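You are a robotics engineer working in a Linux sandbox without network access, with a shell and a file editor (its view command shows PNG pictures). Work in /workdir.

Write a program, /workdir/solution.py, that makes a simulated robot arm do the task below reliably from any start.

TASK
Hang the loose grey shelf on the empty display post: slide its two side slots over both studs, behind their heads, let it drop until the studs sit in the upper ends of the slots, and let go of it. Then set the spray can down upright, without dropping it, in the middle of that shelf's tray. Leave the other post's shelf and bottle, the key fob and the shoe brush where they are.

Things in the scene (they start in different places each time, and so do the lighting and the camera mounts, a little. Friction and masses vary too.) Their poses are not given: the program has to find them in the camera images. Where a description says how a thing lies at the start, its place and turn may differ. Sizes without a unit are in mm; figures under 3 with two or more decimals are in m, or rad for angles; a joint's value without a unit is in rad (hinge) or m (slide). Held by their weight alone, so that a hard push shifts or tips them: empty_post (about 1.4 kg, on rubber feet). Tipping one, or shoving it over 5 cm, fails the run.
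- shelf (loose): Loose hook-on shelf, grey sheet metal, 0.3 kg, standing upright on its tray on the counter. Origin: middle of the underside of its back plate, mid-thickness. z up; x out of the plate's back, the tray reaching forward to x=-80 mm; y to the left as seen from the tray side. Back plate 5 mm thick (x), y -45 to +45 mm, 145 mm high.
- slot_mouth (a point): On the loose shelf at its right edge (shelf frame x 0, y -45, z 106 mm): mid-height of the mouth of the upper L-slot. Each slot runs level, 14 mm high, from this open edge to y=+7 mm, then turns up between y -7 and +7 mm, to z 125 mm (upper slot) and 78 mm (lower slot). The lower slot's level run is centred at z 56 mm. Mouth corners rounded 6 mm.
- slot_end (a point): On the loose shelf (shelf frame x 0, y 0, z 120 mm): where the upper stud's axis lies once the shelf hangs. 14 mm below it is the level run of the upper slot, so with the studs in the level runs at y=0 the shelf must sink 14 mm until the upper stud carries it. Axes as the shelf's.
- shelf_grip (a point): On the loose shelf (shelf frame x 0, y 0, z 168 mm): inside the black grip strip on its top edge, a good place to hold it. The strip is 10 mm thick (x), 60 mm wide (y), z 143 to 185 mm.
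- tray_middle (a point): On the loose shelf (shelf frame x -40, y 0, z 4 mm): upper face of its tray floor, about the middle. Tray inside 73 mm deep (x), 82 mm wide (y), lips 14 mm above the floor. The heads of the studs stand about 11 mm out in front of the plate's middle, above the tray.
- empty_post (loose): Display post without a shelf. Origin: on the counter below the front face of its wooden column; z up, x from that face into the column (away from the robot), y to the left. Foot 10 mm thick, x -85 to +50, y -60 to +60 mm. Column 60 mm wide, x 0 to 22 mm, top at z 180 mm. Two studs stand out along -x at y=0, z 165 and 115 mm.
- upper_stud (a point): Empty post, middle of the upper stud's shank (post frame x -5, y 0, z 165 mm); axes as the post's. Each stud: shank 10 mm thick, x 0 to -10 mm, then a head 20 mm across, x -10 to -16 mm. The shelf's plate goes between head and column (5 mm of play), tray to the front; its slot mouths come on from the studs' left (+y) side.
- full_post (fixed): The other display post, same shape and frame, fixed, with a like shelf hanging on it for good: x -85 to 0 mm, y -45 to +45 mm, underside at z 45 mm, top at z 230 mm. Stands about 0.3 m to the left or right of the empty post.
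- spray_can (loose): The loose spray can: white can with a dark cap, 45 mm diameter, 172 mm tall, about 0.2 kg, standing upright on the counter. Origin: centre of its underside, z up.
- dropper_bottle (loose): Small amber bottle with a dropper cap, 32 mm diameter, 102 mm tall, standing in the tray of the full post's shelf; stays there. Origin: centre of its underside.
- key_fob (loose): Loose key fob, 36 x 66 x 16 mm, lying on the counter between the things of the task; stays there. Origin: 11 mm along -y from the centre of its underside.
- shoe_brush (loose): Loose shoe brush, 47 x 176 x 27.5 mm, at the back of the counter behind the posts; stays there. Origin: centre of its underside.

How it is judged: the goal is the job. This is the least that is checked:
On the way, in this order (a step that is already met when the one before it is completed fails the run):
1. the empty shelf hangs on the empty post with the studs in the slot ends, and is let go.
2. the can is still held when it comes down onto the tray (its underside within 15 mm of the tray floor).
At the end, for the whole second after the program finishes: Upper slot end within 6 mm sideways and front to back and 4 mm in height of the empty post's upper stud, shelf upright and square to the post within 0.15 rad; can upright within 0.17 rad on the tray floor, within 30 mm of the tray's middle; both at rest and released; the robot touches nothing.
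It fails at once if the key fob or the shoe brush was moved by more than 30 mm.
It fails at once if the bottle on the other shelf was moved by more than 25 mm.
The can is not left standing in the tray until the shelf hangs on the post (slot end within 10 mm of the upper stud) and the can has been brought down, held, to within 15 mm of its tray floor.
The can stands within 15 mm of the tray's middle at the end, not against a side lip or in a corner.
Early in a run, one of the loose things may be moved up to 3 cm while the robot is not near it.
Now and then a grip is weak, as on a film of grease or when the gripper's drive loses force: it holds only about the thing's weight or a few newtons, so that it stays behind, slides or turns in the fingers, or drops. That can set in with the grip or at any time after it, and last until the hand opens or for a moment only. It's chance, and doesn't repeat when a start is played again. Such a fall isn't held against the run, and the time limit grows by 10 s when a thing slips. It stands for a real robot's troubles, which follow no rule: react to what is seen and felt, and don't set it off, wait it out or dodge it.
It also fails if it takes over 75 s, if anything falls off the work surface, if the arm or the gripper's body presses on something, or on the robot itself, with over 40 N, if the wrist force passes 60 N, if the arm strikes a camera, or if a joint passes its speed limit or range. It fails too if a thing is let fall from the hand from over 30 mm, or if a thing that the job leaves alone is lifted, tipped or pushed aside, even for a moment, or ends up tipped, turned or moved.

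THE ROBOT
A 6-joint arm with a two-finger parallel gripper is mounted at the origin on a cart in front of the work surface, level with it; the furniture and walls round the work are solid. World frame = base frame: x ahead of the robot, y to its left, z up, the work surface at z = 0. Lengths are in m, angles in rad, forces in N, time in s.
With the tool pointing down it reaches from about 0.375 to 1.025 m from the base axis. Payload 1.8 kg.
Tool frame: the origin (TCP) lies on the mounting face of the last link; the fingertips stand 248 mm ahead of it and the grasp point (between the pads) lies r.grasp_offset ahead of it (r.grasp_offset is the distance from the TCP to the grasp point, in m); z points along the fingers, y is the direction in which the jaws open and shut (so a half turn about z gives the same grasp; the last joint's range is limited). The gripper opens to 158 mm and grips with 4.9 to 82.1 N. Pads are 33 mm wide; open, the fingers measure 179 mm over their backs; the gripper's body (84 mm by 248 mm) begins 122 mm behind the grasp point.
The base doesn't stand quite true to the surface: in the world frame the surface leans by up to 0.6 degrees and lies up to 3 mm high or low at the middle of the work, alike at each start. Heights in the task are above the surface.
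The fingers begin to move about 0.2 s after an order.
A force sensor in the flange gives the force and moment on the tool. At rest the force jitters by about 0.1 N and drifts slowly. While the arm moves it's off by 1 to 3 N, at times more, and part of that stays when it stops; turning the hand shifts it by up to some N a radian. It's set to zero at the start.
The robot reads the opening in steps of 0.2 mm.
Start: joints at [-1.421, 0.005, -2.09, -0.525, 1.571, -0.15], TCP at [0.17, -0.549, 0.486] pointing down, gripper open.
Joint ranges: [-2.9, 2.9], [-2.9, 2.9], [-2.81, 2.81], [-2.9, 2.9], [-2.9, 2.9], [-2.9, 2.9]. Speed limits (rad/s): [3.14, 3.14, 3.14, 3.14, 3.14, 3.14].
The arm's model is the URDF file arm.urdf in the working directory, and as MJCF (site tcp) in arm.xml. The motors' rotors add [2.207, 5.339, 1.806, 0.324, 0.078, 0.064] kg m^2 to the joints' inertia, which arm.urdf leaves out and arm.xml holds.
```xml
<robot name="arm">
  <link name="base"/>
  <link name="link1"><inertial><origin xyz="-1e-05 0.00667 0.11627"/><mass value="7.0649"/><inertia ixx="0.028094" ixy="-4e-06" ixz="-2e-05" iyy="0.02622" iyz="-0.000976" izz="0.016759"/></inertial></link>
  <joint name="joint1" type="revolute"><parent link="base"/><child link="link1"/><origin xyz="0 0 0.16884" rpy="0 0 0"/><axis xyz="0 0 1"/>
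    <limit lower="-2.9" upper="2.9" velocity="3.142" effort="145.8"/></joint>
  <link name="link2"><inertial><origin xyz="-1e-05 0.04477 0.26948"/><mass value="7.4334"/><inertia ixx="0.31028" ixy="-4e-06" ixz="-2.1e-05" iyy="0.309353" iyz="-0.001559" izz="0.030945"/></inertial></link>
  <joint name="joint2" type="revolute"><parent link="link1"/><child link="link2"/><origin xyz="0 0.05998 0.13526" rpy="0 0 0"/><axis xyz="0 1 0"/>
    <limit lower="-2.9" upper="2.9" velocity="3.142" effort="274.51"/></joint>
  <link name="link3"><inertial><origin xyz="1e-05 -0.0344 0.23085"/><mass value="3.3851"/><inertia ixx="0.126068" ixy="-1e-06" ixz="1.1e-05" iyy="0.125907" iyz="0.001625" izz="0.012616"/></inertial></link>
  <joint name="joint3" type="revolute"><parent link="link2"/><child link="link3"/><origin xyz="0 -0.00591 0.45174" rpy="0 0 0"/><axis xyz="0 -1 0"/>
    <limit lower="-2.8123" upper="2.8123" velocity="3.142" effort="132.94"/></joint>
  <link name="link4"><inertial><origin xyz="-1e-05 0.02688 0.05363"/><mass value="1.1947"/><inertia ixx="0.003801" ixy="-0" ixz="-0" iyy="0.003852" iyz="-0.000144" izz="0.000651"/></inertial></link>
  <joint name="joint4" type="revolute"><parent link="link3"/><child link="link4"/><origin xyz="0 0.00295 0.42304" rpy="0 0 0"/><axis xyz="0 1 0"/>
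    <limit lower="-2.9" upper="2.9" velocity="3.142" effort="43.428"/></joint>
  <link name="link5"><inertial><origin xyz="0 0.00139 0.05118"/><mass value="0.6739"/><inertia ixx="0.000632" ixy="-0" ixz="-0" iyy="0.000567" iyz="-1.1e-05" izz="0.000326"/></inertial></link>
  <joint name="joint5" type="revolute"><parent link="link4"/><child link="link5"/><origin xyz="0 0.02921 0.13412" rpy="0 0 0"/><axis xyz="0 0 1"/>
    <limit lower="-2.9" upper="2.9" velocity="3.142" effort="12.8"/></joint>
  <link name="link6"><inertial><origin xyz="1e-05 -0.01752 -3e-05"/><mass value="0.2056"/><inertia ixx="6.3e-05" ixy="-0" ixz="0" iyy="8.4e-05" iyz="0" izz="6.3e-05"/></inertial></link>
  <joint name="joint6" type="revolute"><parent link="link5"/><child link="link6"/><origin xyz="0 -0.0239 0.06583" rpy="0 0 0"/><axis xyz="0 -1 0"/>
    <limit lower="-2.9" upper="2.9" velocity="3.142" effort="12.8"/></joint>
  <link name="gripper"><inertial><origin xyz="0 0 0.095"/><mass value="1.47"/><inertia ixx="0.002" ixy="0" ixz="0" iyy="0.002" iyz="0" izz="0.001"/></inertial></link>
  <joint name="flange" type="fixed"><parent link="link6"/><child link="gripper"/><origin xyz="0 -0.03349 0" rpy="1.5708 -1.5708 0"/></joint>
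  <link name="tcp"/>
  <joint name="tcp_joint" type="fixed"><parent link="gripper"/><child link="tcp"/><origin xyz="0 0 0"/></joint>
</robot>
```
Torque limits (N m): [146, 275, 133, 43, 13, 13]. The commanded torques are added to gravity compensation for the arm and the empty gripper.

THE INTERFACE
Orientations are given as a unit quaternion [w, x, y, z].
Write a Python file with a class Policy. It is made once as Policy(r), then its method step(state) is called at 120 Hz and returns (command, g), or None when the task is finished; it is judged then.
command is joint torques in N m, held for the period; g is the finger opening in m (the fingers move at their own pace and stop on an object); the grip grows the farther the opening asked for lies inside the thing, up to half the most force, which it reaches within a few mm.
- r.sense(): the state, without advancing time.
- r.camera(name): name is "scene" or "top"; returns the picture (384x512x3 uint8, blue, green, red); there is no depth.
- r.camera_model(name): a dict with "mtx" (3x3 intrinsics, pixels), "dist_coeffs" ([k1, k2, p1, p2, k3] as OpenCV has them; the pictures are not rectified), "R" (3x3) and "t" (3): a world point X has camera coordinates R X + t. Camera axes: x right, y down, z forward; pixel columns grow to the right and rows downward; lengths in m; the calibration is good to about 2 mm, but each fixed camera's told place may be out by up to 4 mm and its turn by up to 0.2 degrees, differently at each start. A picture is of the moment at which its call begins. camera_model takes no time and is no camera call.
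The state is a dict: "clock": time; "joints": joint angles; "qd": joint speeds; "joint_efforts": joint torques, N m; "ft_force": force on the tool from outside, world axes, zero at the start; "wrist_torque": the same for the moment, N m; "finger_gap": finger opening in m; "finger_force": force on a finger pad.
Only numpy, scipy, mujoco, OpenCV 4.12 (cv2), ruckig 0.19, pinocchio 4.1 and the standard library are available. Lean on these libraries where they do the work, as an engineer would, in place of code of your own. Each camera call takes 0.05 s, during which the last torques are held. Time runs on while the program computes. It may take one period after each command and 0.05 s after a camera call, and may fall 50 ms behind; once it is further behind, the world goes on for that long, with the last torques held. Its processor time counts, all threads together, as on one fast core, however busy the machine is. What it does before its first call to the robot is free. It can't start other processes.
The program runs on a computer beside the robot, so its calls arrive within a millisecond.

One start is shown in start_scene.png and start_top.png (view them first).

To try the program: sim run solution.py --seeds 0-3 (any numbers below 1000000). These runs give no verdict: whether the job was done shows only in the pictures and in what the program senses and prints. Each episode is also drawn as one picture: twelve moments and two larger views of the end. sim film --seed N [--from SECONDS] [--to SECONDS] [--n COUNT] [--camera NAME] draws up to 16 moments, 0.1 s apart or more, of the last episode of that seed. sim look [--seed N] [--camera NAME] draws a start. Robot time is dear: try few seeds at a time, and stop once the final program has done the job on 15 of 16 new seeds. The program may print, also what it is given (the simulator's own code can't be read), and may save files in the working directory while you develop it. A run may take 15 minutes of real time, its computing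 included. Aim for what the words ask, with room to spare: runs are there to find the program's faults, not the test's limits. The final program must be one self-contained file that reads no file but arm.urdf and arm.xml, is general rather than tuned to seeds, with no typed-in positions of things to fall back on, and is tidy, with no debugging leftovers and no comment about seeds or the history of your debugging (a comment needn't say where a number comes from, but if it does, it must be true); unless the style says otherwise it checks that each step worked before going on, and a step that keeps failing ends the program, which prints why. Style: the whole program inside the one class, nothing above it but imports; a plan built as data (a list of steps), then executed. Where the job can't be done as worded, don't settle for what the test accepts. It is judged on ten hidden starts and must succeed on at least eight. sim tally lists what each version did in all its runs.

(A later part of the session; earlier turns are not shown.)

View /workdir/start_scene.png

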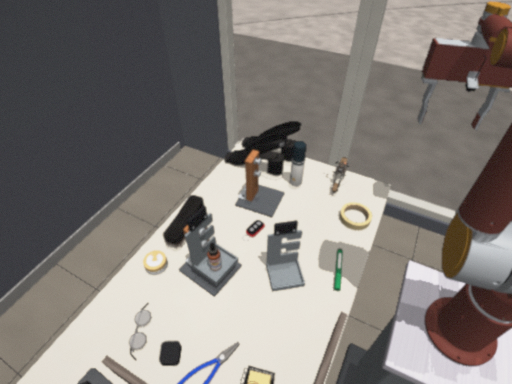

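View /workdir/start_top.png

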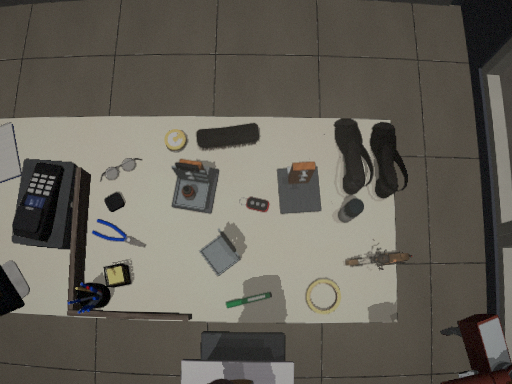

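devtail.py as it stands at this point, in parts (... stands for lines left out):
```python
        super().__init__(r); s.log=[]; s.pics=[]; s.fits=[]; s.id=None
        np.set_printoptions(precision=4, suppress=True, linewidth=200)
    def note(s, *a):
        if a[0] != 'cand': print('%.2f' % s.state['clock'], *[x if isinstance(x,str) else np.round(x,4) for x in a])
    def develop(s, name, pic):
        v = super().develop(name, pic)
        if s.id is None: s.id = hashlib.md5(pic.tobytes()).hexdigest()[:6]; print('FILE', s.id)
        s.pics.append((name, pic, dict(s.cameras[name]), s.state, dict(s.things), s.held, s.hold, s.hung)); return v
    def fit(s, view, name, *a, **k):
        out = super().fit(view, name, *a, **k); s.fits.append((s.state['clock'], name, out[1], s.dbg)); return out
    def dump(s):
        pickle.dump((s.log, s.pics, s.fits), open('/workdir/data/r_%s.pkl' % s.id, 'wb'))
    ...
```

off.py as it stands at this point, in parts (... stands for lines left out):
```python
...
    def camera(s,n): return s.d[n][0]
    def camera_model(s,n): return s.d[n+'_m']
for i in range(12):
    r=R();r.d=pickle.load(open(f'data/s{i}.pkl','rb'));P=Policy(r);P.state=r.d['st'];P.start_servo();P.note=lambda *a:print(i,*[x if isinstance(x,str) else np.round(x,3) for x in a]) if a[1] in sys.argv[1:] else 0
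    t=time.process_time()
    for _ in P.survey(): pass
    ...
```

```bash
cd /workdir; cp solution.py v1.py; cat > edit.py <<'EOF'
s=open('v1.py').read()
def sec(a,b,new):
    global s
    i=s.index(a); j=s.index(b,i); s=s[:i]+new+s[j:]
def rep(a,b):
    global s
    assert a in s,a
    s=s.replace(a,b)

sec("    LENS_BLUR =","    class Setback",'''    LENS_BLUR = dict(scene=0.75, top=0.55)
    PIXEL_NOISE = 0.25
    GOOD_MATCH = 0.65

    # Per thing: height at which it is held, its thickness there, opening with which it is met, weight.
    HOLDS = dict(shelf=(0.158, 0.010, 0.044, 2.9), can=(0.118, 0.045, 0.080, 2.0))
    FIRM_GRIP = 25
    TRAVEL_HEIGHT = 0.28
    CARRY_HEIGHT = 0.027

    # Places of the shelf's origin in the post's frame.
    FOOT_TOP = 0.010
    BEFORE_STUDS = -0.030
    ON_COLUMN = -0.0025
    MID_PLAY = -0.005
    BESIDE_STUDS = 0.065
    SLIDE_HEIGHT = 0.059
    HANG_HEIGHT = 0.045
    # Hanging, the shelf leans forward by the play behind the studs' heads.
    HANG_TILT = -0.038

''')
sec("        self.cameras = {}\n","    # ------------------------------------------------------------------ running",'''        self.cameras = {}
        self.things = {}
        self.clutter = None
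        self.held = None
        self.hold = None
        self.hung = False
        self.wary = True
        self.task = None
        # Steps "for_hanging" are passed over once the shelf hangs. In steps that are "committed"
        # the thing is so near its seat that a weakening grip is best met by going on.
        self.plan = [
            dict(name="survey the counter", action=self.survey),
            dict(name="pick up the shelf", action=self.pick, args=["shelf"], for_hanging=True),
            dict(name="bring the shelf to the post", action=self.bring_shelf, for_hanging=True),
            dict(name="feel for the post's foot", action=self.feel_foot, for_hanging=True),
            dict(name="feel for the column", action=self.feel_column, for_hanging=True),
            dict(name="slide the slots over the studs", action=self.slide_on, for_hanging=True, committed=True),
            dict(name="lower the shelf onto the studs", action=self.seat_shelf, for_hanging=True, committed=True),
            dict(name="leave the shelf hanging", action=self.leave_shelf, for_hanging=True),
            dict(name="pick up the can", action=self.pick, args=["can"]),
            dict(name="bring the can to the shelf", action=self.bring_can),
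            dict(name="set the can down in the tray", action=self.set_can, committed=True),
            dict(name="leave the can standing", action=self.leave_can),
        ]

''')
rep('''            try:
                if not (self.hung and step.get("thing") == "shelf"):
''','''            self.wary = not step.get("committed")
            try:
                if not (self.hung and step.get("for_hanging")):
''')
sec("    def survey(self):","    # ------------------------------------------------------------------ moving",'''    def survey(self):
        """Move the arm out of the picture and find everything with both cameras."""
        yield from self.swing(np.r_[self.lookout[:5], self.q[5]])
        if not self.things:
            self.align_cameras((yield from self.look()))
        views = yield from self.look()
        self.hung = self.see_hung(views)
        if not self.hung:
            self.track(views, "post")
            self.things["shelf"] = self.find(views, "shelf")
        self.things["can"] = self.find(views, "can")
        self.map_clutter(views[-1])

    def pick(self, name):
        height, thickness, opening, weight = self.HOLDS[name]
        jaws = np.pi / 2 if name == "shelf" else 0
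        holds = [self.pose((0, 0, height), (0, 0, jaws + flip)) @ self.pose(rotvec=(np.pi, 0, 0))
                 for flip in (0, np.pi)]
        hold = min(holds, key=lambda h: self.wrist_travel(self.things[name] @ h, self.things["post"] @ h))
        self.opening = opening
        yield from self.swing(self.joints_for(self.above(self.things[name] @ hold)))
        self.track((yield from self.look()), name)
        grasp = self.things[name] @ hold
        yield from self.glide(self.above(grasp))
        yield from self.glide(grasp, limit=6)
        empty = yield from self.tare()
        while self.opening > thickness - 0.010:
            self.opening = max(self.opening - 0.06 * self.DT, thickness - 0.010)
            yield
        yield from self.wait(0.6, lambda: self.state["finger_force"] > self.FIRM_GRIP + 10)
        gap = self.state["finger_gap"]
        self.require(abs(gap - thickness) < 0.004, f"the fingers closed to {gap * 1000:.0f} mm")
        self.held, self.hold = name, hold
        yield from self.wait(0.1)
        yield from self.glide(self.pose((0, 0, self.CARRY_HEIGHT)) @ grasp, speed=0.08)
        felt = (empty - (yield from self.tare()))[2]
        self.note("weight", felt, self.state["finger_gap"], self.state["finger_force"])
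        self.require(felt > 0.4 * weight, f"the {name} did not come up with the hand")

    def bring_shelf(self):
        """Carry the shelf to the post, looking before and on the way whether things were moved."""
        views = yield from self.look()
        for name in ("post", "can"):
            self.track(views, name)
        yield from self.carry(self.spot_by_post((-0.12, -0.03), (-0.08, 0.15), room=0.04))
        views = yield from self.look()
        for name in ("post", "can"):
            self.track(views, name)
        yield from self.carry(self.spot_by_post((-0.05, -0.025), (-0.04, 0.065), room=0.018), limit=4)

    def feel_foot(self):
        """Stand the tray on the post's foot, which gives the height of the slots to the studs."""
        x, y, _ = self.in_post(self.hand())
        touch = yield from self.probe(self.on_post(x, y, self.FOOT_TOP - 0.009), 0.015, 2.0)
        self.require(touch is not None, "felt no foot")
        slid = self.correct_hold(touch, 2, self.FOOT_TOP)
        self.require(slid < 0.009, "the shelf has slid down in the fingers")
        yield from self.glide(self.on_post(x, y, self.SLIDE_HEIGHT))

    def feel_column(self):
        """Lay the plate against the strip of column beside the studs, and back off into the play.

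        Meeting a stud's head, or nothing at all, means that the shelf is too far to one side.
        """
        y, z = self.BESIDE_STUDS, self.SLIDE_HEIGHT
        for _ in range(self.TRIES):
            yield from self.glide(self.on_post(self.BEFORE_STUDS, y, z), limit=4)
            head = yield from self.probe(self.on_post(self.ON_COLUMN - 0.009, y, z), 0.025, 1.8)
            touch = None
            if head is None:
                touch = yield from self.probe(self.on_post(self.ON_COLUMN + 0.009, y, z), 0.008, 1.2)
            if touch is not None:
                self.correct_hold(touch, 0, self.ON_COLUMN)
                yield from self.glide(self.on_post(self.MID_PLAY, y, z))
                return
            self.note("column missed", head is None)
            yield from self.glide(self.on_post(self.BEFORE_STUDS, y, z))
            self.hold = self.pose((0, -0.009 if head is None else 0.009, 0)) @ self.hold
        raise self.Setback("felt no column")

    def slide_on(self):
        """Slide until the studs meet the far side of the slots, then centre the slots on them."""
        x, z, far_side = self.MID_PLAY, self.SLIDE_HEIGHT, -0.002
        touch = yield from self.probe(self.on_post(x, far_side + 0.010, z), 0.035, 2.5)
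        if touch is None:
            touch = yield from self.probe(self.on_post(x, far_side - 0.014, z), 0.010, 1.5)
        self.require(touch is not None, "felt no end of the slots")
        self.require(self.in_post(touch)[1] < far_side + 0.014, "the shelf caught on the studs")
        self.correct_hold(touch, 1, far_side)
        yield from self.glide(self.on_post(x, 0, z))

    def seat_shelf(self):
        touch = yield from self.probe(self.on_post(self.MID_PLAY, 0, self.HANG_HEIGHT - 0.005), 0.012, 2.0)
        self.require(touch is not None, "the studs did not take the shelf's weight")
        short = self.in_post(touch)[2] - self.HANG_HEIGHT
        self.note("seat", short)
        self.require(short < 0.004, f"the shelf stopped {short * 1000:.0f} mm too high")

    def leave_shelf(self):
        """Let go and see that the shelf hangs. Where the column was felt also corrects the cameras."""
        inward = self.things["post"][:3, 0]
        error = inward * (inward @ (self.hand() - self.carried())[:3, 3])
        for camera in self.cameras:
            self.shift_camera(camera, error)
        self.things = {name: self.pose(error) @ T for name, T in self.things.items()}
        yield from self.release()
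        yield from self.survey()
        self.require(self.hung, "the shelf is not seen hanging")

    def bring_can(self):
        over = self.in_tray(0.026)
        if self.carried()[2, 3] < 0.06:
            yield from self.rest()
            spot = self.spot_by_post((-0.17, -0.06), (-0.13, 0.13), room=0.025)
            yield from self.carry(spot)
            spot[2, 3] = over[2, 3]
            yield from self.glide(spot @ self.hold, limit=5)

    def set_can(self):
        yield from self.glide(self.in_tray(0.026) @ self.hold, speed=0.12, limit=4)
        touch = yield from self.probe(self.in_tray(-0.020) @ self.hold, 0.02, 1.6)
        self.require(touch is not None, "felt no tray floor")
        height = (np.linalg.inv(self.in_tray(0)) @ touch @ np.linalg.inv(self.hold))[2, 3]
        self.note("can touch", height)
        self.require(height < 0.008, "the can met something above the tray floor")

    def leave_can(self):
        yield from self.release()
        yield from self.survey()
        self.require(self.hung, "the shelf no longer hangs")
        place = self.apply(np.linalg.inv(self.things["shelf"]), self.things["can"][:3, 3])
        self.note("can final", place)
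        self.require(np.linalg.norm(place - (-0.040, 0, 0.004)) < 0.010, "the can is not in the middle of the tray")

    # ------------------------------------------------------------------ handling

    def release(self):
        """Open the hand and rise clear."""
        self.held = None
        self.opening = self.state["finger_gap"] + 0.032
        yield from self.wait(0.8, lambda: self.state["finger_gap"] > self.opening - 0.003)
        yield from self.glide(self.above(self.hand()))

    def free_hand(self):
        """Stand whatever is still in the hand on a clear piece of counter, and let go."""
        self.wary = False
        try:
            if self.held == "shelf":
                yield from self.unhook()
            if self.held:
                yield from self.put_down()
        except self.Setback:
            if self.held:
                raise
        yield from self.release()

    def unhook(self):
        """Take the shelf back off the studs and away from the column, if it is there."""
        x, y, z = self.in_post(self.hand())
        if x > self.BEFORE_STUDS + 0.008 and abs(y) < 0.09 and z > self.CARRY_HEIGHT + 0.01:
            if y < self.BESIDE_STUDS - 0.005:
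                yield from self.glide(self.on_post(x, y, self.SLIDE_HEIGHT), speed=0.03)
                yield from self.glide(self.on_post(x, self.BESIDE_STUDS, self.SLIDE_HEIGHT), speed=0.04, limit=7)
            yield from self.glide(self.on_post(self.BEFORE_STUDS, self.BESIDE_STUDS, self.SLIDE_HEIGHT))

    def put_down(self):
        """Lower the held thing on the nearest clear piece of counter until it stands."""
        yield from self.rest()
        now, steps = self.carried(), np.linspace(-0.2, 0.2, 41)
        shifts = np.array([(x, y, 0) for x in steps for y in steps])
        places, yaw = now[:3, 3] + shifts, self.yaw(now)
        tall, low = self.room(places, yaw, above=0)
        lack = np.maximum(0.012 - np.minimum(tall, low), 0) + np.maximum(0.41 - np.hypot(*places.T[:2]), 0)
        shift = shifts[np.argmin(np.linalg.norm(shifts, axis=1) + 50 * lack)]
        if shift.any():
            yield from self.carry(self.upright(now[:3, 3] + shift, yaw))
        ground = self.upright(self.carried()[:3, 3] * (1, 1, 0) - (0, 0, 0.005), yaw)
        yield from self.probe(ground @ self.hold, 0.04, 2.5)

    def grip_trouble(self):
        if self.held and self.state["finger_gap"] < self.HOLDS[self.held][1] - 0.005:
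            name, self.held = self.held, None
            return f"the {name} slipped from the fingers"
        if self.held and self.wary and self.state["finger_force"] < self.FIRM_GRIP:
            return f"the grip on the {self.held} went weak"
        return None

    def carried(self):
        return self.hand() @ np.linalg.inv(self.hold)

    def on_post(self, x, y, z):
        """The hand's pose that puts the held shelf at a place in the post's frame."""
        return self.things["post"] @ self.pose((x, y, z)) @ self.hold

    def in_post(self, hand):
        """The place of the held thing in the post's frame, for a pose of the hand."""
        return (np.linalg.inv(self.things["post"]) @ hand @ np.linalg.inv(self.hold))[:3, 3]

    def hanging(self):
        return self.things["post"] @ self.pose((self.ON_COLUMN, 0, self.HANG_HEIGHT), (0, self.HANG_TILT, 0))

    def in_tray(self, height):
        """The can's pose over the tray's middle, 2 mm forward to stay clear of the studs' heads."""
        return self.hanging() @ self.pose((-0.042, 0, 0.004 + height))

    def correct_hold(self, touch, axis, known):
        """Take a touch as proof of the held shelf's place along one axis of the post."""
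        error = self.in_post(touch)[axis] - known
        self.note("touch", axis, error)
        self.hold = self.pose(np.eye(3)[axis] * error) @ self.hold
        return error

    # ------------------------------------------------------------------ finding a way

    def map_clutter(self, view):
        """Map the distance to whatever else lies on the counter: anything dark or coloured."""
        other = np.uint8((view["image"].mean(2) < 0.3) | (np.ptp(view["image"], axis=2) > 0.22))
        for name, T in self.things.items():
            for _, loop, *_ in self.shapes[name]["faces"]:
                face = np.int32(self.project(view, self.apply(T, self.shapes[name]["points"][loop])).round())
                cv2.polylines(cv2.fillConvexPoly(other, face, 0), [face], True, 0, 5)
        x0, y0, cell, size = self.MAP
        other = cv2.warpPerspective(other, self.homography(view, x0, y0, 0.01, cell), size[::-1],
                                    flags=cv2.INTER_NEAREST | cv2.WARP_INVERSE_MAP)
        self.clutter = cv2.distanceTransform(1 - other, cv2.DIST_L2, 5) * cell

    def room(self, places, yaws, above=0.016):
        """The held thing's distances to the things' parts above a height, and to the clutter."""
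        x0, y0, cell, size = self.MAP
        free = np.ones(size, np.uint8)
        for name, T in self.things.items():
            if name != self.held:
                points = self.apply(T, self.shapes[name]["points"])
                cells = np.int32((points[points[:, 2] > above, 1::-1] - (y0, x0)) / cell + 0.5)
                cv2.fillConvexPoly(free, cv2.convexHull(cells), 0)
        turned = np.exp(1j * np.asarray(yaws))[..., None] * (self.shapes[self.held]["outline"] @ (1, 1j))
        z = ((places[..., :2] - (x0, y0)) @ (1, 1j))[..., None] + turned
        cells = np.int32(z.real / cell + 0.5).clip(0, size[0] - 1), np.int32(z.imag / cell + 0.5).clip(0, size[1] - 1)
        return (cv2.distanceTransform(free, cv2.DIST_L2, 5) * cell)[cells].min(-1), self.clutter[cells].min(-1)

    def spot_by_post(self, xs, ys, room):
        """A pose for the held thing in a patch of the post's frame, roomy and on the near side."""
        post = self.things["post"]
        spots = np.array([(x, y, self.CARRY_HEIGHT) for x in np.linspace(*xs, 10) for y in np.linspace(*ys, 22)])
        places = self.apply(post, spots)
        tall, low = self.room(places, self.yaw(post))
        cost = (np.linalg.norm(spots, axis=1) + 0.7 * np.linalg.norm(places - self.carried()[:3, 3], axis=1)
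                - 12 * np.minimum(tall, room) - 6 * np.minimum(low, 0.015))
        best = cost.argmin()
        self.note("spot", spots[best], tall[best], low[best])
        return post @ self.pose(spots[best])

    def carry(self, goal, limit=np.inf):
        """Carry the held thing upright round what is in the way, or over it if there is no gap."""
        start, middle = self.carried(), self.shapes[self.held]["middle"]
        a, b = self.apply(start, middle), self.apply(goal, middle)
        q = self.joints_for(goal @ self.hold)
        turn = self.wrap(self.yaw(goal) - self.yaw(start))
        turn += 2 * np.pi * np.round(((q[0] - q[5]) - (self.q[0] - self.q[5]) - turn) / (2 * np.pi))
        steps = np.linspace(-1, 1, 15) * min(0.2, np.linalg.norm(b - a))
        bends = np.array([(x, y, 0) for x in steps for y in steps])

        def pose_at(u, bend):
            yaw = self.yaw(start) + turn * u
            swung = np.stack([np.cos(yaw), np.sin(yaw), 0 * yaw], -1) * middle[0]
            u = np.asarray(u)[..., None]
            return a + u * (b - a) + 2 * u * (1 - u) * bend - swung, yaw

        u = np.linspace(0, 1, 25)
        places, yaws = pose_at(u, bends[:, None])
        tall, low = self.room(places, yaws)
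        lengths = np.linalg.norm(np.diff(places, axis=1), axis=2).sum(1)
        wanted = np.minimum(0.035, np.minimum(tall[0, 0] + 0.1 * u, tall[0, -1] + 0.1 * (1 - u)))
        best = np.argmin(lengths + 0.3 * np.linalg.norm(bends, axis=1) + 15 * (wanted - tall).max(1)
                         + 15 * np.maximum(0.015 - low, 0).mean(1))
        gap = tall[best].min() >= min(0.010, 0.7 * tall[best, 0], 0.7 * tall[best, -1])
        rise = np.array([0, 0, 0 if gap else 0.22])
        self.note("carry", tall[best].min(), low[best].min(), rise[2], turn)

        def path(s):
            place, yaw = pose_at(np.float64(s), bends[best])
            return self.upright(place + rise, yaw) @ self.hold

        yield from self.glide(path(0))
        bumped = yield from self.follow(lambda s: self.solve(path(s)), max(lengths[best], 0.12 * abs(turn)),
                                        0.18, 0.5, self.pushed(limit))
        self.require(not bumped, "bumped into something")
        yield from self.glide(goal @ self.hold, limit=6)

''')
sec("    def wait(self","    def tare",'''    def wait(self, seconds, until=lambda: False):
        for _ in range(round(seconds / self.DT)):
            if until():
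                return
            yield
            trouble = self.grip_trouble()
            self.require(not trouble, trouble)

    def rest(self):
        """Leave the arm standing on its friction until the next command, so that there is time to think."""
        yield from self.wait(0.1)
        self.resting = True
        yield
        self.resting = False

''')
rep("        if length < 1e-4:\n","        if length < 8e-4:\n            self.q = joints_at(1.0) if length < 1e-4 else self.q\n" if 0 else "        if length < 1e-4:\n")
rep('''        stopped, result = False, ruckig.Result.Working
''','''        stopped, trouble, result = False, None, ruckig.Result.Working
''')
rep('''            if not stopped and until():
''','''            trouble = trouble or self.grip_trouble()
            if not stopped and (trouble or until()):
''')
rep('''            if not stopped:
                self.watch_grip()
''','''        self.require(not trouble, trouble)
''')
rep('''        rest = self.forces.mean(0)
        bumped = yield from self.line(goal, speed, 0.6, lambda: np.linalg.norm(self.force() - rest) > limit)
''','''        bumped = yield from self.line(goal, speed, 0.6, self.pushed(limit))
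''')
sec("    def travel(self","    def force(self",'''    def pushed(self, limit):
        rest = self.forces.mean(0)
        return lambda: np.linalg.norm(self.force() - rest) > limit

''')
sec("    def look(self","    def search(self",'''    def look(self):
        yield from self.rest()
        return [self.develop(name, self.r.camera(name)) for name in ("scene", "top")]

    def develop(self, name, picture):
        """A camera's model with its picture, undistorted and scaled so that black is 0 and the counter 1."""
        if name not in self.cameras:
            camera = dict(self.r.camera_model(name), blur=self.LENS_BLUR[name])
            camera["maps"] = cv2.initUndistortRectifyMap(
                camera["mtx"], camera["dist_coeffs"], None, camera["mtx"], picture.shape[1::-1], cv2.CV_32FC1)
            x0, x1, y0, y1 = self.AREA
            corners = self.project(camera, [(x0, y0, 0), (x1, y0, 0), (x1, y1, 0), (x0, y1, 0)])
            area = cv2.fillConvexPoly(np.zeros(picture.shape[:2], np.uint8), np.int32(corners), 1)
            camera["levels"] = np.float32(np.percentile(picture[area > 0], [1, 65], axis=0))
            self.cameras[name] = camera
        camera = self.cameras[name]
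        black, counter = camera["levels"]
        image = (cv2.remap(picture, *camera["maps"], cv2.INTER_LINEAR) - black) / (counter - black)
        return dict(camera, name=name, eye=-camera["R"].T @ camera["t"], image=image)

    def shift_camera(self, name, shift):
        camera = self.cameras[name]
        camera["t"] = camera["t"] - camera["R"] @ shift

    def align_cameras(self, views):
        """Find the posts in each camera on its own, and shift the cameras until they agree."""
        posts, shifts = {}, []
        for name in ("post", "full post"):
            start, = self.search(views, name, np.eye(4), np.linspace(-0.75, 0.75, 11))
            poses, matches = zip(*[self.fit([view], name, start, (.02, .02, 0, 0, 0, .2)) for view in views])
            self.note("align", name, poses[0][:2, 3], self.yaw(poses[0]), self.difference(*poses)[[0, 1, 5]], matches)
            self.require(min(matches) > self.GOOD_MATCH, f"the {name} is not to be seen")
            posts[name] = self.blend(*poses, 0.5)
            shifts.append([posts[name][:3, 3] - T[:3, 3] for T in poses])
        for view, shift in zip(views, np.mean(shifts, axis=0)):
            self.shift_camera(view["name"], shift)
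        self.things = posts

    def find(self, views, name):
        """The pose of the loose shelf or of the can: the best fit among the likely places."""
        facing = [self.yaw(self.things["post"])]
        if name == "shelf":
            starts = self.search(views, name, np.eye(4), np.arange(36) * np.pi / 18, 3)
            tries = [(start, (.02, .02, .005, .05, .05, .2), ()) for start in starts]
        else:
            tries = [(start, (.02, .02, 0, 0, 0, 0), ()) for start in self.search(views, name, np.eye(4), facing, 3)]
        if name == "can" and self.hung:
            tray = self.in_tray(0)
            start, = self.search(views, name, self.stance(tray), facing, near=tray)
            tries.append((start, (.01, .01, 0, 0, 0, 0), ("post", "shelf")))
        found = [self.fit(views, name, *way) for way in tries]
        for T, match in found:
            self.note("find", name, T[:3, 3], T[2, :2], self.yaw(T), match)
        T, match = max(found, key=lambda result: result[1])
        self.require(match > self.GOOD_MATCH, f"the {name} is not seen standing anywhere")
        if abs(T[2, 3]) < 0.006 and T[2, 2] > np.cos(0.05):
            T = self.upright(self.apply(T, (0, 0, 0.1)) * (1, 1, 0), self.yaw(T))
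        return T

    def track(self, views, name):
        """Follow a thing if it is clearly seen to have been moved."""
        last = self.things[name]
        turns = name != "can"
        slack = (.02, .02, 0, 0, 0, .1 * turns)
        behind = ("post", "shelf") if self.hung and last[2, 3] > 0.03 else ()
        T, match = self.fit(views, name, last, slack, behind)
        clear = [view for view in views if self.unhidden(view, name, last) > 0.5]
        if clear and (match < 0.75 or np.linalg.norm((T - last)[:3, 3]) > 0.004):
            yaws = self.yaw(last) + (np.linspace(-0.3, 0.3, 5) if turns else np.zeros(1))
            start, = self.search(clear, name, self.stance(last), yaws, near=last)
            T, match = max((T, match), self.fit(views, name, start, slack, behind), key=lambda result: result[1])
        change = self.difference(T, last)
        self.note("track", name, change[[0, 1, 5]], match, len(clear))
        if match > self.GOOD_MATCH and (np.linalg.norm(change[:3]) > 0.004 or abs(change[5]) > 0.08):
            self.things[name] = T

    def see_hung(self, views):
        """Whether the shelf is seen on the empty post with the studs in the ends of its slots."""
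        hanging = self.hanging()
        T, match = self.fit(views, "shelf", hanging, (.005, .005, .005, .03, .03, .03), ("post",))
        slot_end = self.pose((0, 0, 0.120))
        error = self.difference(T @ slot_end, hanging @ slot_end)
        self.note("hung", error, match)
        hung = match > self.GOOD_MATCH and np.abs(error[:3]).max() < 0.006 and np.abs(error[3:]).max() < 0.08
        if hung:
            self.things["shelf"] = hanging
        return hung

''')
rep("def search(self, views, name, stance, yaws, count, near=None)","def search(self, views, name, stance, yaws, count=1, near=None)")
sec("                view = views[index]\n","                    (ny + 2 * pad",'''                corner = x0 - pad * self.CELL, y0 - pad * self.CELL, level / 100
                layers[index, material, level] = cv2.warpPerspective(
                    self.likeness(views[index], material), self.homography(views[index], *corner, self.CELL),
''')
rep("np.cos(yaws - yaws[k])","np.cos(np.subtract(yaws, yaws[k]))")
sec("    def likeness(self","    def facing(self",'''    def likeness(self, view, material):
        """How well each pixel suits a material, from 0 to 1."""
        if "tones" not in view:
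            view["tones"] = cv2.split(cv2.transform(self.soft(view["image"], 0.6), np.array([[1 / 3] * 3, [-1, 0, 1]])))
        if material not in view:
            suits = np.prod([np.interp(tone, span, (0, 1, 1, 0))
                             for tone, span in zip(view["tones"], self.LOOKS[material])], axis=0)
            view[material] = self.soft(np.float32(suits), 0.8)
        return view[material]

    def fit(self, views, name, start, slack, behind=()):
        """Refine a pose until the drawn thing matches the pictures. Returns it and the match, at best 1.

        Slack is how far the pose may be off, as three shifts and three turns in the thing's frame.
        """
        freedom = np.diag(slack)[np.flatnonzero(slack)]
        nudges = np.diag(0.001 / (freedom * (1, 1, 1, .08, .08, .08)).sum(1))
        comparers = [self.comparer(view, name, start, behind) for view in views
                     if self.unhidden(view, name, start) > 0.5]
        if not comparers:
            return start, 0.0

        def moved(x):
            return start @ self.pose(*(x @ freedom).reshape(2, 3))

        x = np.zeros(len(freedom))
        for blur in (2, 1.5, 1, 0, 0, 0, 0):
            pairs = [(moved(x + nudge), moved(x - nudge)) for nudge in nudges]
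            errors, changes, matches = zip(*[compare(moved(x), pairs, blur) for compare in comparers])
            J = np.hstack(changes) / (2 * nudges.sum(1, keepdims=True))
            x += 1.3 * np.linalg.solve(J @ J.T + np.eye(len(x)), J @ np.hstack(errors) - x)
        return moved(x), np.mean(matches)

    def comparer(self, view, name, start, behind):
        """A function that draws a thing at a pose and compares the drawing with the picture.

        It returns the weighted error, the change of the drawing between each pair of poses, and
        the match. The faces' colours and the background are taken from the picture.
        """
        shape, scale = self.shapes[name], 4
        pixels = self.project(view, self.apply(start, shape["points"]))
        corner = np.maximum(pixels.min(0).astype(int) - 10, 0)
        end = pixels.max(0).astype(int) + 11
        window = slice(corner[1], end[1]), slice(corner[0], end[0])
        image, seen = view["image"][window], self.uncovered(view, name)[window]

        def paint(canvas, solid, T, faces, first):
            points = (self.project(view, self.apply(T, solid["points"])) - corner + 0.5) * scale - 0.5
            points = np.int32(np.round(points * 16))
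            for _, loop, _, _, label in faces:
                cv2.fillConvexPoly(canvas, points[loop], first + label, cv2.LINE_8, 4)
            return canvas

        def shrink(canvas):
            small = cv2.resize(canvas, seen.shape[::-1], interpolation=cv2.INTER_AREA)
            return self.soft(np.float32(small), view["blur"])

        backdrop, materials = np.zeros(np.multiply(seen.shape, scale), np.uint8), ["black"]
        for other in behind:
            solid, T = self.shapes[other], self.things[other]
            paint(backdrop, solid, T, self.facing(view, solid, T), len(materials))
            materials += solid["materials"]
        first, faces, weight = len(materials), self.facing(view, shape, start), np.float32(seen)[..., None]
        usual = np.array([self.COLOURS[m] for m in materials + shape["materials"]])

        def draw(T):
            return paint(backdrop.copy(), shape, T, faces, first)

        def compare(T, pairs, blur):
            nonlocal weight
            labels = draw(T)
            used = np.flatnonzero(cv2.calcHist([labels], [0], None, [256], [0, 256])[:, 0])
            share = np.dstack([shrink(cv2.compare(labels, int(i), cv2.CMP_EQ)) / 255 for i in used])
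            ground = self.fill_in(image, (share[..., 0] > 0.95) & seen, 3 if blur else 1)
            A = (share[..., 1:] * weight).reshape(seen.size, -1)
            rest = ((image - share[..., :1] * ground) * weight).reshape(-1, 3)
            prior = usual[used[1:]]
            colours = np.linalg.solve(A.T @ A + np.eye(len(prior)), A.T @ rest + prior)
            lit = prior * np.clip(colours.sum(1) / prior.sum(1), 0.3, 1.6)[:, None]
            palette = np.c_[usual, np.zeros(len(usual))]
            palette[0], palette[used[1:], :3] = (0, 0, 0, 1), np.clip(colours, lit - 0.1, lit + 0.1)
            palette = np.uint8(np.clip(palette * 160 + 0.5, 0, 255)).view(np.uint32)[:, 0]

            def shade(labels):
                layers = shrink(palette.take(labels).view(np.uint8).reshape(*labels.shape, 4)) / 160
                return layers[..., :3] + layers[..., 3:] * ground

            error = self.soft((image - shade(labels)) * seen[..., None], blur)
            weight = (seen / np.sqrt(1 + (error ** 2).mean(2) / (0.15 if blur else 0.06) ** 2))[..., None]
            trust = weight / self.PIXEL_NOISE
            changes = [(self.soft(shade(draw(P)) - shade(draw(Q)), blur) * trust).ravel() for P, Q in pairs]
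            near = (cv2.dilate(share[..., used >= first].sum(2), np.ones((3, 3))) > 0.3) & seen
            match = 1 - (np.abs(error[near]).sum() + 1) / (np.abs(image - shade(backdrop))[near].sum() + 1)
            self.note("dbg", view["name"], name, match, image, shade(labels) * seen[..., None], pairs)
            return (error * trust).ravel(), np.array(changes), match
        return compare

    def uncovered(self, view, name):
        """The pixels that neither the arm nor another thing in its hand is in front of."""
        if ("uncovered", name) not in view:
            hand, gap = self.hand(), self.state["finger_gap"]
            solids = [("hand", hand)]
            solids += [("finger", hand @ self.pose(rotvec=(0, 0, a)) @ self.pose((0, gap / 2, 0))) for a in (0, np.pi)]
            for part, link in (("forearm", "link3"), ("wrist", "link4")):
                body = self.data.body(link)
                solids.append((part, self.pose(body.xpos, cv2.Rodrigues(body.xmat.reshape(3, 3))[0][:, 0])))
            if self.held not in (None, name):
                solids.append((self.held, self.carried()))
            mask = np.ones(view["image"].shape[:2], np.uint8)
            for part, T in solids:
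                pixels = np.int32(self.project(view, self.apply(T, self.shapes[part]["points"])).round())
                for _, loop, *_ in self.shapes[part]["faces"]:
                    cv2.fillConvexPoly(mask, pixels[loop], 0)
            view["uncovered", name] = mask > 0
        return view["uncovered", name]

    def unhidden(self, view, name, T):
        """The share of a thing's outline in the picture that is open to view."""
        hull = cv2.convexHull(np.int32(self.project(view, self.apply(T, self.shapes[name]["points"]))))
        inside = cv2.fillConvexPoly(np.zeros(view["image"].shape[:2], np.uint8), hull, 1)
        return np.count_nonzero(inside & self.uncovered(view, name)) / cv2.contourArea(hull)

''')
sec('''    @staticmethod
    def project(''',"    # ------------------------------------------------------------------ shapes",'''    @staticmethod
    def project(view, points):
        rays = (np.asarray(points) @ view["R"].T + view["t"]) @ view["mtx"].T
        return rays[:, :2] / np.maximum(rays[:, 2:], 0.05)

    @staticmethod
    def homography(view, x0, y0, z, cell):
        """From a level grid, its rows along x and its columns along y, to the picture."""
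        return view["mtx"] @ np.c_[view["R"], view["t"]] @ [[0, cell, x0], [cell, 0, y0], [0, 0, z], [0, 0, 1]]

''')
rep("        flat, facing_robot = (.02, .02, 0, 0, 0, .2), np.linspace(-0.75, 0.75, 11)\n","")
rep("slack=flat, yaws=np.arange(36) * np.pi / 18, ","")
rep(" slack=flat, yaws=facing_robot,","")
rep("slack=(.02, .02, 0, 0, 0, 0), yaws=np.zeros(1), ","")
rep("outline=self.rectangle((-0.0425, -0.045), (0.0425, 0.045), 6),","outline=np.r_[self.rectangle((-0.080, -0.045), (0.0025, 0.045), 8), grid(17, (-17, 0, 17), 0)[:, :2]],")
rep('''"""Meshes for drawing, with points of known material and the yaws to try for the search."""''','''"""Meshes for drawing, points of known look for the search, and outlines for finding a way."""''')
rep('''            "finger": self.mesh(''','''            "forearm": self.mesh([box("steel", (-65, 65), (-130, 40), (0, 490))]),
            "wrist": self.mesh([box("steel", (-60, 60), (-30, 90), (-60, 250))]),
            "finger": self.mesh(''')
sec("    def raised(self","    def blend(",'''    def stance(self, T):
        """A pose without its place on the counter and without its yaw."""
        return np.linalg.inv(self.upright(T[:3, 3] * (1, 1, 0), self.yaw(T))) @ T

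    def above(self, hand):
        """The hand's pose drawn back along the fingers to travel height."""
        return hand @ self.pose((0, 0, min((self.TRAVEL_HEIGHT - hand[2, 3]) / hand[2, 2], -0.05)))

''')
rep("    CELL = 0.004\n","    CELL = 0.004\n    # The map for finding a way: x and y of its corner, side of a cell, number of cells.\n    MAP = (0.2, -0.5, 0.002, (350, 500))\n")
open('solution.py','w').write(s)
EOF
python edit.py
python - <<'E'
s=open('devtail.py').read()
s=s.replace("        if a[0] != 'cand': print","        if a[0] == 'dbg': s.last[a[1]] = (s.state['clock'], a[2], a[3], a[4:6]); return\n        if a[0] != 'cand': print")
s=s.replace("out = super().fit(view, name, *a, **k); s.fits.append((s.state['clock'], name, out[1], s.dbg)); return out","s.last={}; out = super().fit(view, name, *a, **k); s.fits+=s.last.values(); return out")
s=s.replace("dict(s.cameras[name])","{k:v for k,v in s.cameras[name].items() if k!='maps'}")
open('devtail.py','w').write(s)
s=open('off.py').read()
s=s.replace("if a[1] in sys.argv[1:]","if a[0] in sys.argv[1:]")+"    import cv2;cv2.imwrite('cl%d.png'%i,np.uint8(np.clip(P.clutter*4000,0,255))[::-1,::-1])\n"
open('off.py','w').write(s)
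E
OPENBLAS_NUM_THREADS=1 python off.py find align hung track; python -c "
import cv2,numpy as np;cv2.imwrite('z1.png',np.vstack([np.hstack([cv2.imread('cl%d.png'%(i+j)) for j in range(3)]) for i in(0,3,6,9)]))"; rm cl*.png
```

View /workdir/z1.png

```text
0 align post [0.668 0.087] -0.207 [-0.007  0.001  0.017] [0.913 0.907]
0 align full post [ 0.673 -0.194] 0.096 [-0.009 -0.     0.005] [0.775 0.786]
0 hung [ 0.007 -0.002 -0.03  -0.031 -0.128  0.122] -0.767
0 track post [-0.    -0.    -0.002] 0.91 2
0 find shelf [ 0.473  0.041 -0.002] [0.014 0.002] -0.406 0.84
0 find can [ 0.451 -0.127  0.   ] [0. 0.] -0.216 0.907
1.167945652
1 align post [ 0.644 -0.178] 0.21 [0.003 0.001 0.011] [0.828 0.891]
1 align full post [0.653 0.167] -0.012 [ 0.004 -0.     0.016] [0.814 0.813]
1 hung [-0.011  0.014  0.015 -0.041 -0.051  0.102] -0.009
1 track post [-0.    -0.    -0.004] 0.859 2
1 find shelf [0.441 0.16  0.   ] [-0.013 -0.008] -3.057 0.874
1 find can [ 0.49  -0.157  0.   ] [0. 0.] 0.204 0.904
0.9698308339999999
2 align post [0.673 0.111] -0.173 [-0.007  0.005  0.006] [0.905 0.902]
2 align full post [ 0.687 -0.18 ] -0.197 [-0.006  0.006  0.004] [0.77 0.75]
2 hung [ 0.004 -0.007 -0.011  0.089 -0.115  0.129] -0.207
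2 track post [-0. -0. -0.] 0.903 2
2 find shelf [ 0.473  0.024 -0.008] [ 0.008 -0.015] 0.105 0.801
2 find can [ 0.419 -0.154  0.   ] [0. 0.] -0.176 0.871
0.989471258
3 align post [ 0.667 -0.131] 0.049 [0.001 0.002 0.012] [0.901 0.93 ]
3 align full post [0.667 0.177] -0.146 [0.002 0.004 0.006] [0.831 0.808]
3 hung [-0.006  0.008 -0.02   0.06  -0.078  0.18 ] -0.36
3 track post [-0.     0.    -0.003] 0.914 2
3 find shelf [ 0.488  0.105 -0.002] [ 0.011 -0.002] 1.191 0.876
3 find shelf [ 0.485  0.105 -0.003] [-0.011 -0.02 ] -1.957 0.421
3 find can [ 0.528 -0.262  0.   ] [0. 0.] 0.043 0.903
1.1232557880000003
4 align post [0.69  0.148] -0.178 [0.004 0.001 0.011] [0.928 0.923]
4 align full post [ 0.673 -0.178] -0.145 [ 0.004 -0.002  0.003] [0.792 0.806]
4 hung [ 0.006 -0.006 -0.022  0.015 -0.152  0.119] -0.65
4 track post [-0.    -0.     0.003] 0.923 2
4 find shelf [ 0.438  0.18  -0.003] [-0.004  0.005] 3.015 0.786
4 find can [ 0.504 -0.232  0.   ] [0. 0.] -0.184 0.907
0.9891851329999994
5 align post [ 0.638 -0.146] -0.062 [ 0.004 -0.001  0.034] [0.873 0.928]
5 align full post [0.672 0.196] -0.187 [0.004 0.002 0.017] [0.85  0.835]
5 hung [-0.005  0.011 -0.019  0.022 -0.083  0.126] -0.3
5 track post [-0.     0.001 -0.012] 0.897 2
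5 find shelf [ 0.505  0.049 -0.001] [0.016 0.004] 0.145 0.896
5 find can [ 0.46  -0.088  0.   ] [0. 0.] -0.079 0.918
0.9612640319999999
6 align post [0.683 0.141] -0.047 [0.003 0.002 0.006] [0.899 0.91 ]
6 align full post [ 0.702 -0.161] -0.066 [0.002 0.001 0.008] [0.814 0.833]
6 hung [ 0.009 -0.002 -0.024  0.006 -0.168  0.096] 0.052
6 track post [-0.    -0.    -0.001] 0.904 2
6 find shelf [ 0.461  0.023 -0.003] [-0.017  0.002] 3.095 0.858
6 find can [ 0.419 -0.097  0.   ] [0. 0.] -0.05 0.928
1.0208458780000003
7 align post [ 0.644 -0.141] -0.096 [-0.007  0.003  0.025] [0.891 0.918]
7 align full post [0.66  0.172] 0.139 [-0.004  0.    -0.004] [0.822 0.822]
7 hung [-0.005  0.006 -0.018  0.074 -0.062  0.08 ] -0.305
7 track post [ 0.    -0.001 -0.008] 0.903 2
7 find shelf [ 0.471 -0.031 -0.006] [ 0.008 -0.018] 0.547 0.827
7 find shelf [ 0.649  0.185 -0.007] [ 0.071 -0.065] -2.845 0.325
7 find shelf [ 0.659  0.185 -0.   ] [-0.004  0.048] 0.1 0.576
7 find can [ 0.442 -0.179  0.   ] [0. 0.] -0.109 0.876
1.2804355579999998
8 align post [0.645 0.191] 0.139 [0.004 0.002 0.013] [0.915 0.919]
8 align full post [ 0.668 -0.163] -0.056 [ 0.004 -0.001  0.005] [0.813 0.838]
8 hung [ 0.009  0.    -0.045  0.056 -0.087  0.085] -0.44
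8 track post [-0.    -0.    -0.003] 0.915 2
8 find shelf [ 0.393  0.214 -0.007] [-0.014 -0.008] 2.185 0.868
8 find can [ 0.409 -0.172  0.   ] [0. 0.] 0.133 0.912
1.1944189740000013
9 align post [ 0.674 -0.115] 0.148 [-0.009  0.003  0.03 ] [0.858 0.893]
9 align full post [0.682 0.163] 0.18 [-0.008  0.    -0.009] [0.832 0.846]
9 hung [-0.002  0.003 -0.013  0.062 -0.102  0.178] -0.501
9 track post [-0.    -0.001 -0.011] 0.874 2
9 find shelf [ 0.479  0.11  -0.002] [-0.013 -0.007] -2.973 0.839
9 find can [ 0.424 -0.147  0.   ] [0. 0.] 0.133 0.913
1.3921635329999997
10 align post [0.657 0.12 ] -0.145 [-0.     0.002  0.006] [0.914 0.936]
10 align full post [ 0.635 -0.203] 0.16 [-0.001  0.001  0.011] [0.827 0.822]
10 hung [ 0.007 -0.    -0.022  0.029 -0.074  0.141] -0.791
10 track post [ 0.  0. -0.] 0.925 2
10 find shelf [ 0.414  0.213 -0.003] [ 0.007 -0.018] 1.847 0.907
10 find shelf [ 0.412  0.215 -0.007] [-0.022  0.008] -1.256 0.457
10 find shelf [ 0.631 -0.211  0.033] [-0.01  -0.026] 0.175 0.622
10 find can [ 0.45  -0.219  0.   ] [0. 0.] -0.148 0.909
1.2513437399999994
11 align post [0.651 0.15 ] -0.202 [0.003 0.002 0.01 ] [0.901 0.881]
11 align full post [ 0.652 -0.143] -0.156 [ 0.003 -0.     0.009] [0.782 0.819]
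11 hung [ 0.009 -0.009 -0.018  0.013 -0.144  0.16 ] -0.21
11 track post [-0. -0.  0.] 0.89 2
11 find shelf [ 0.439  0.139 -0.006] [-0.007 -0.008] 2.565 0.856
11 find can [ 0.433 -0.21   0.   ] [0. 0.] -0.207 0.859
1.2871485400000005
```

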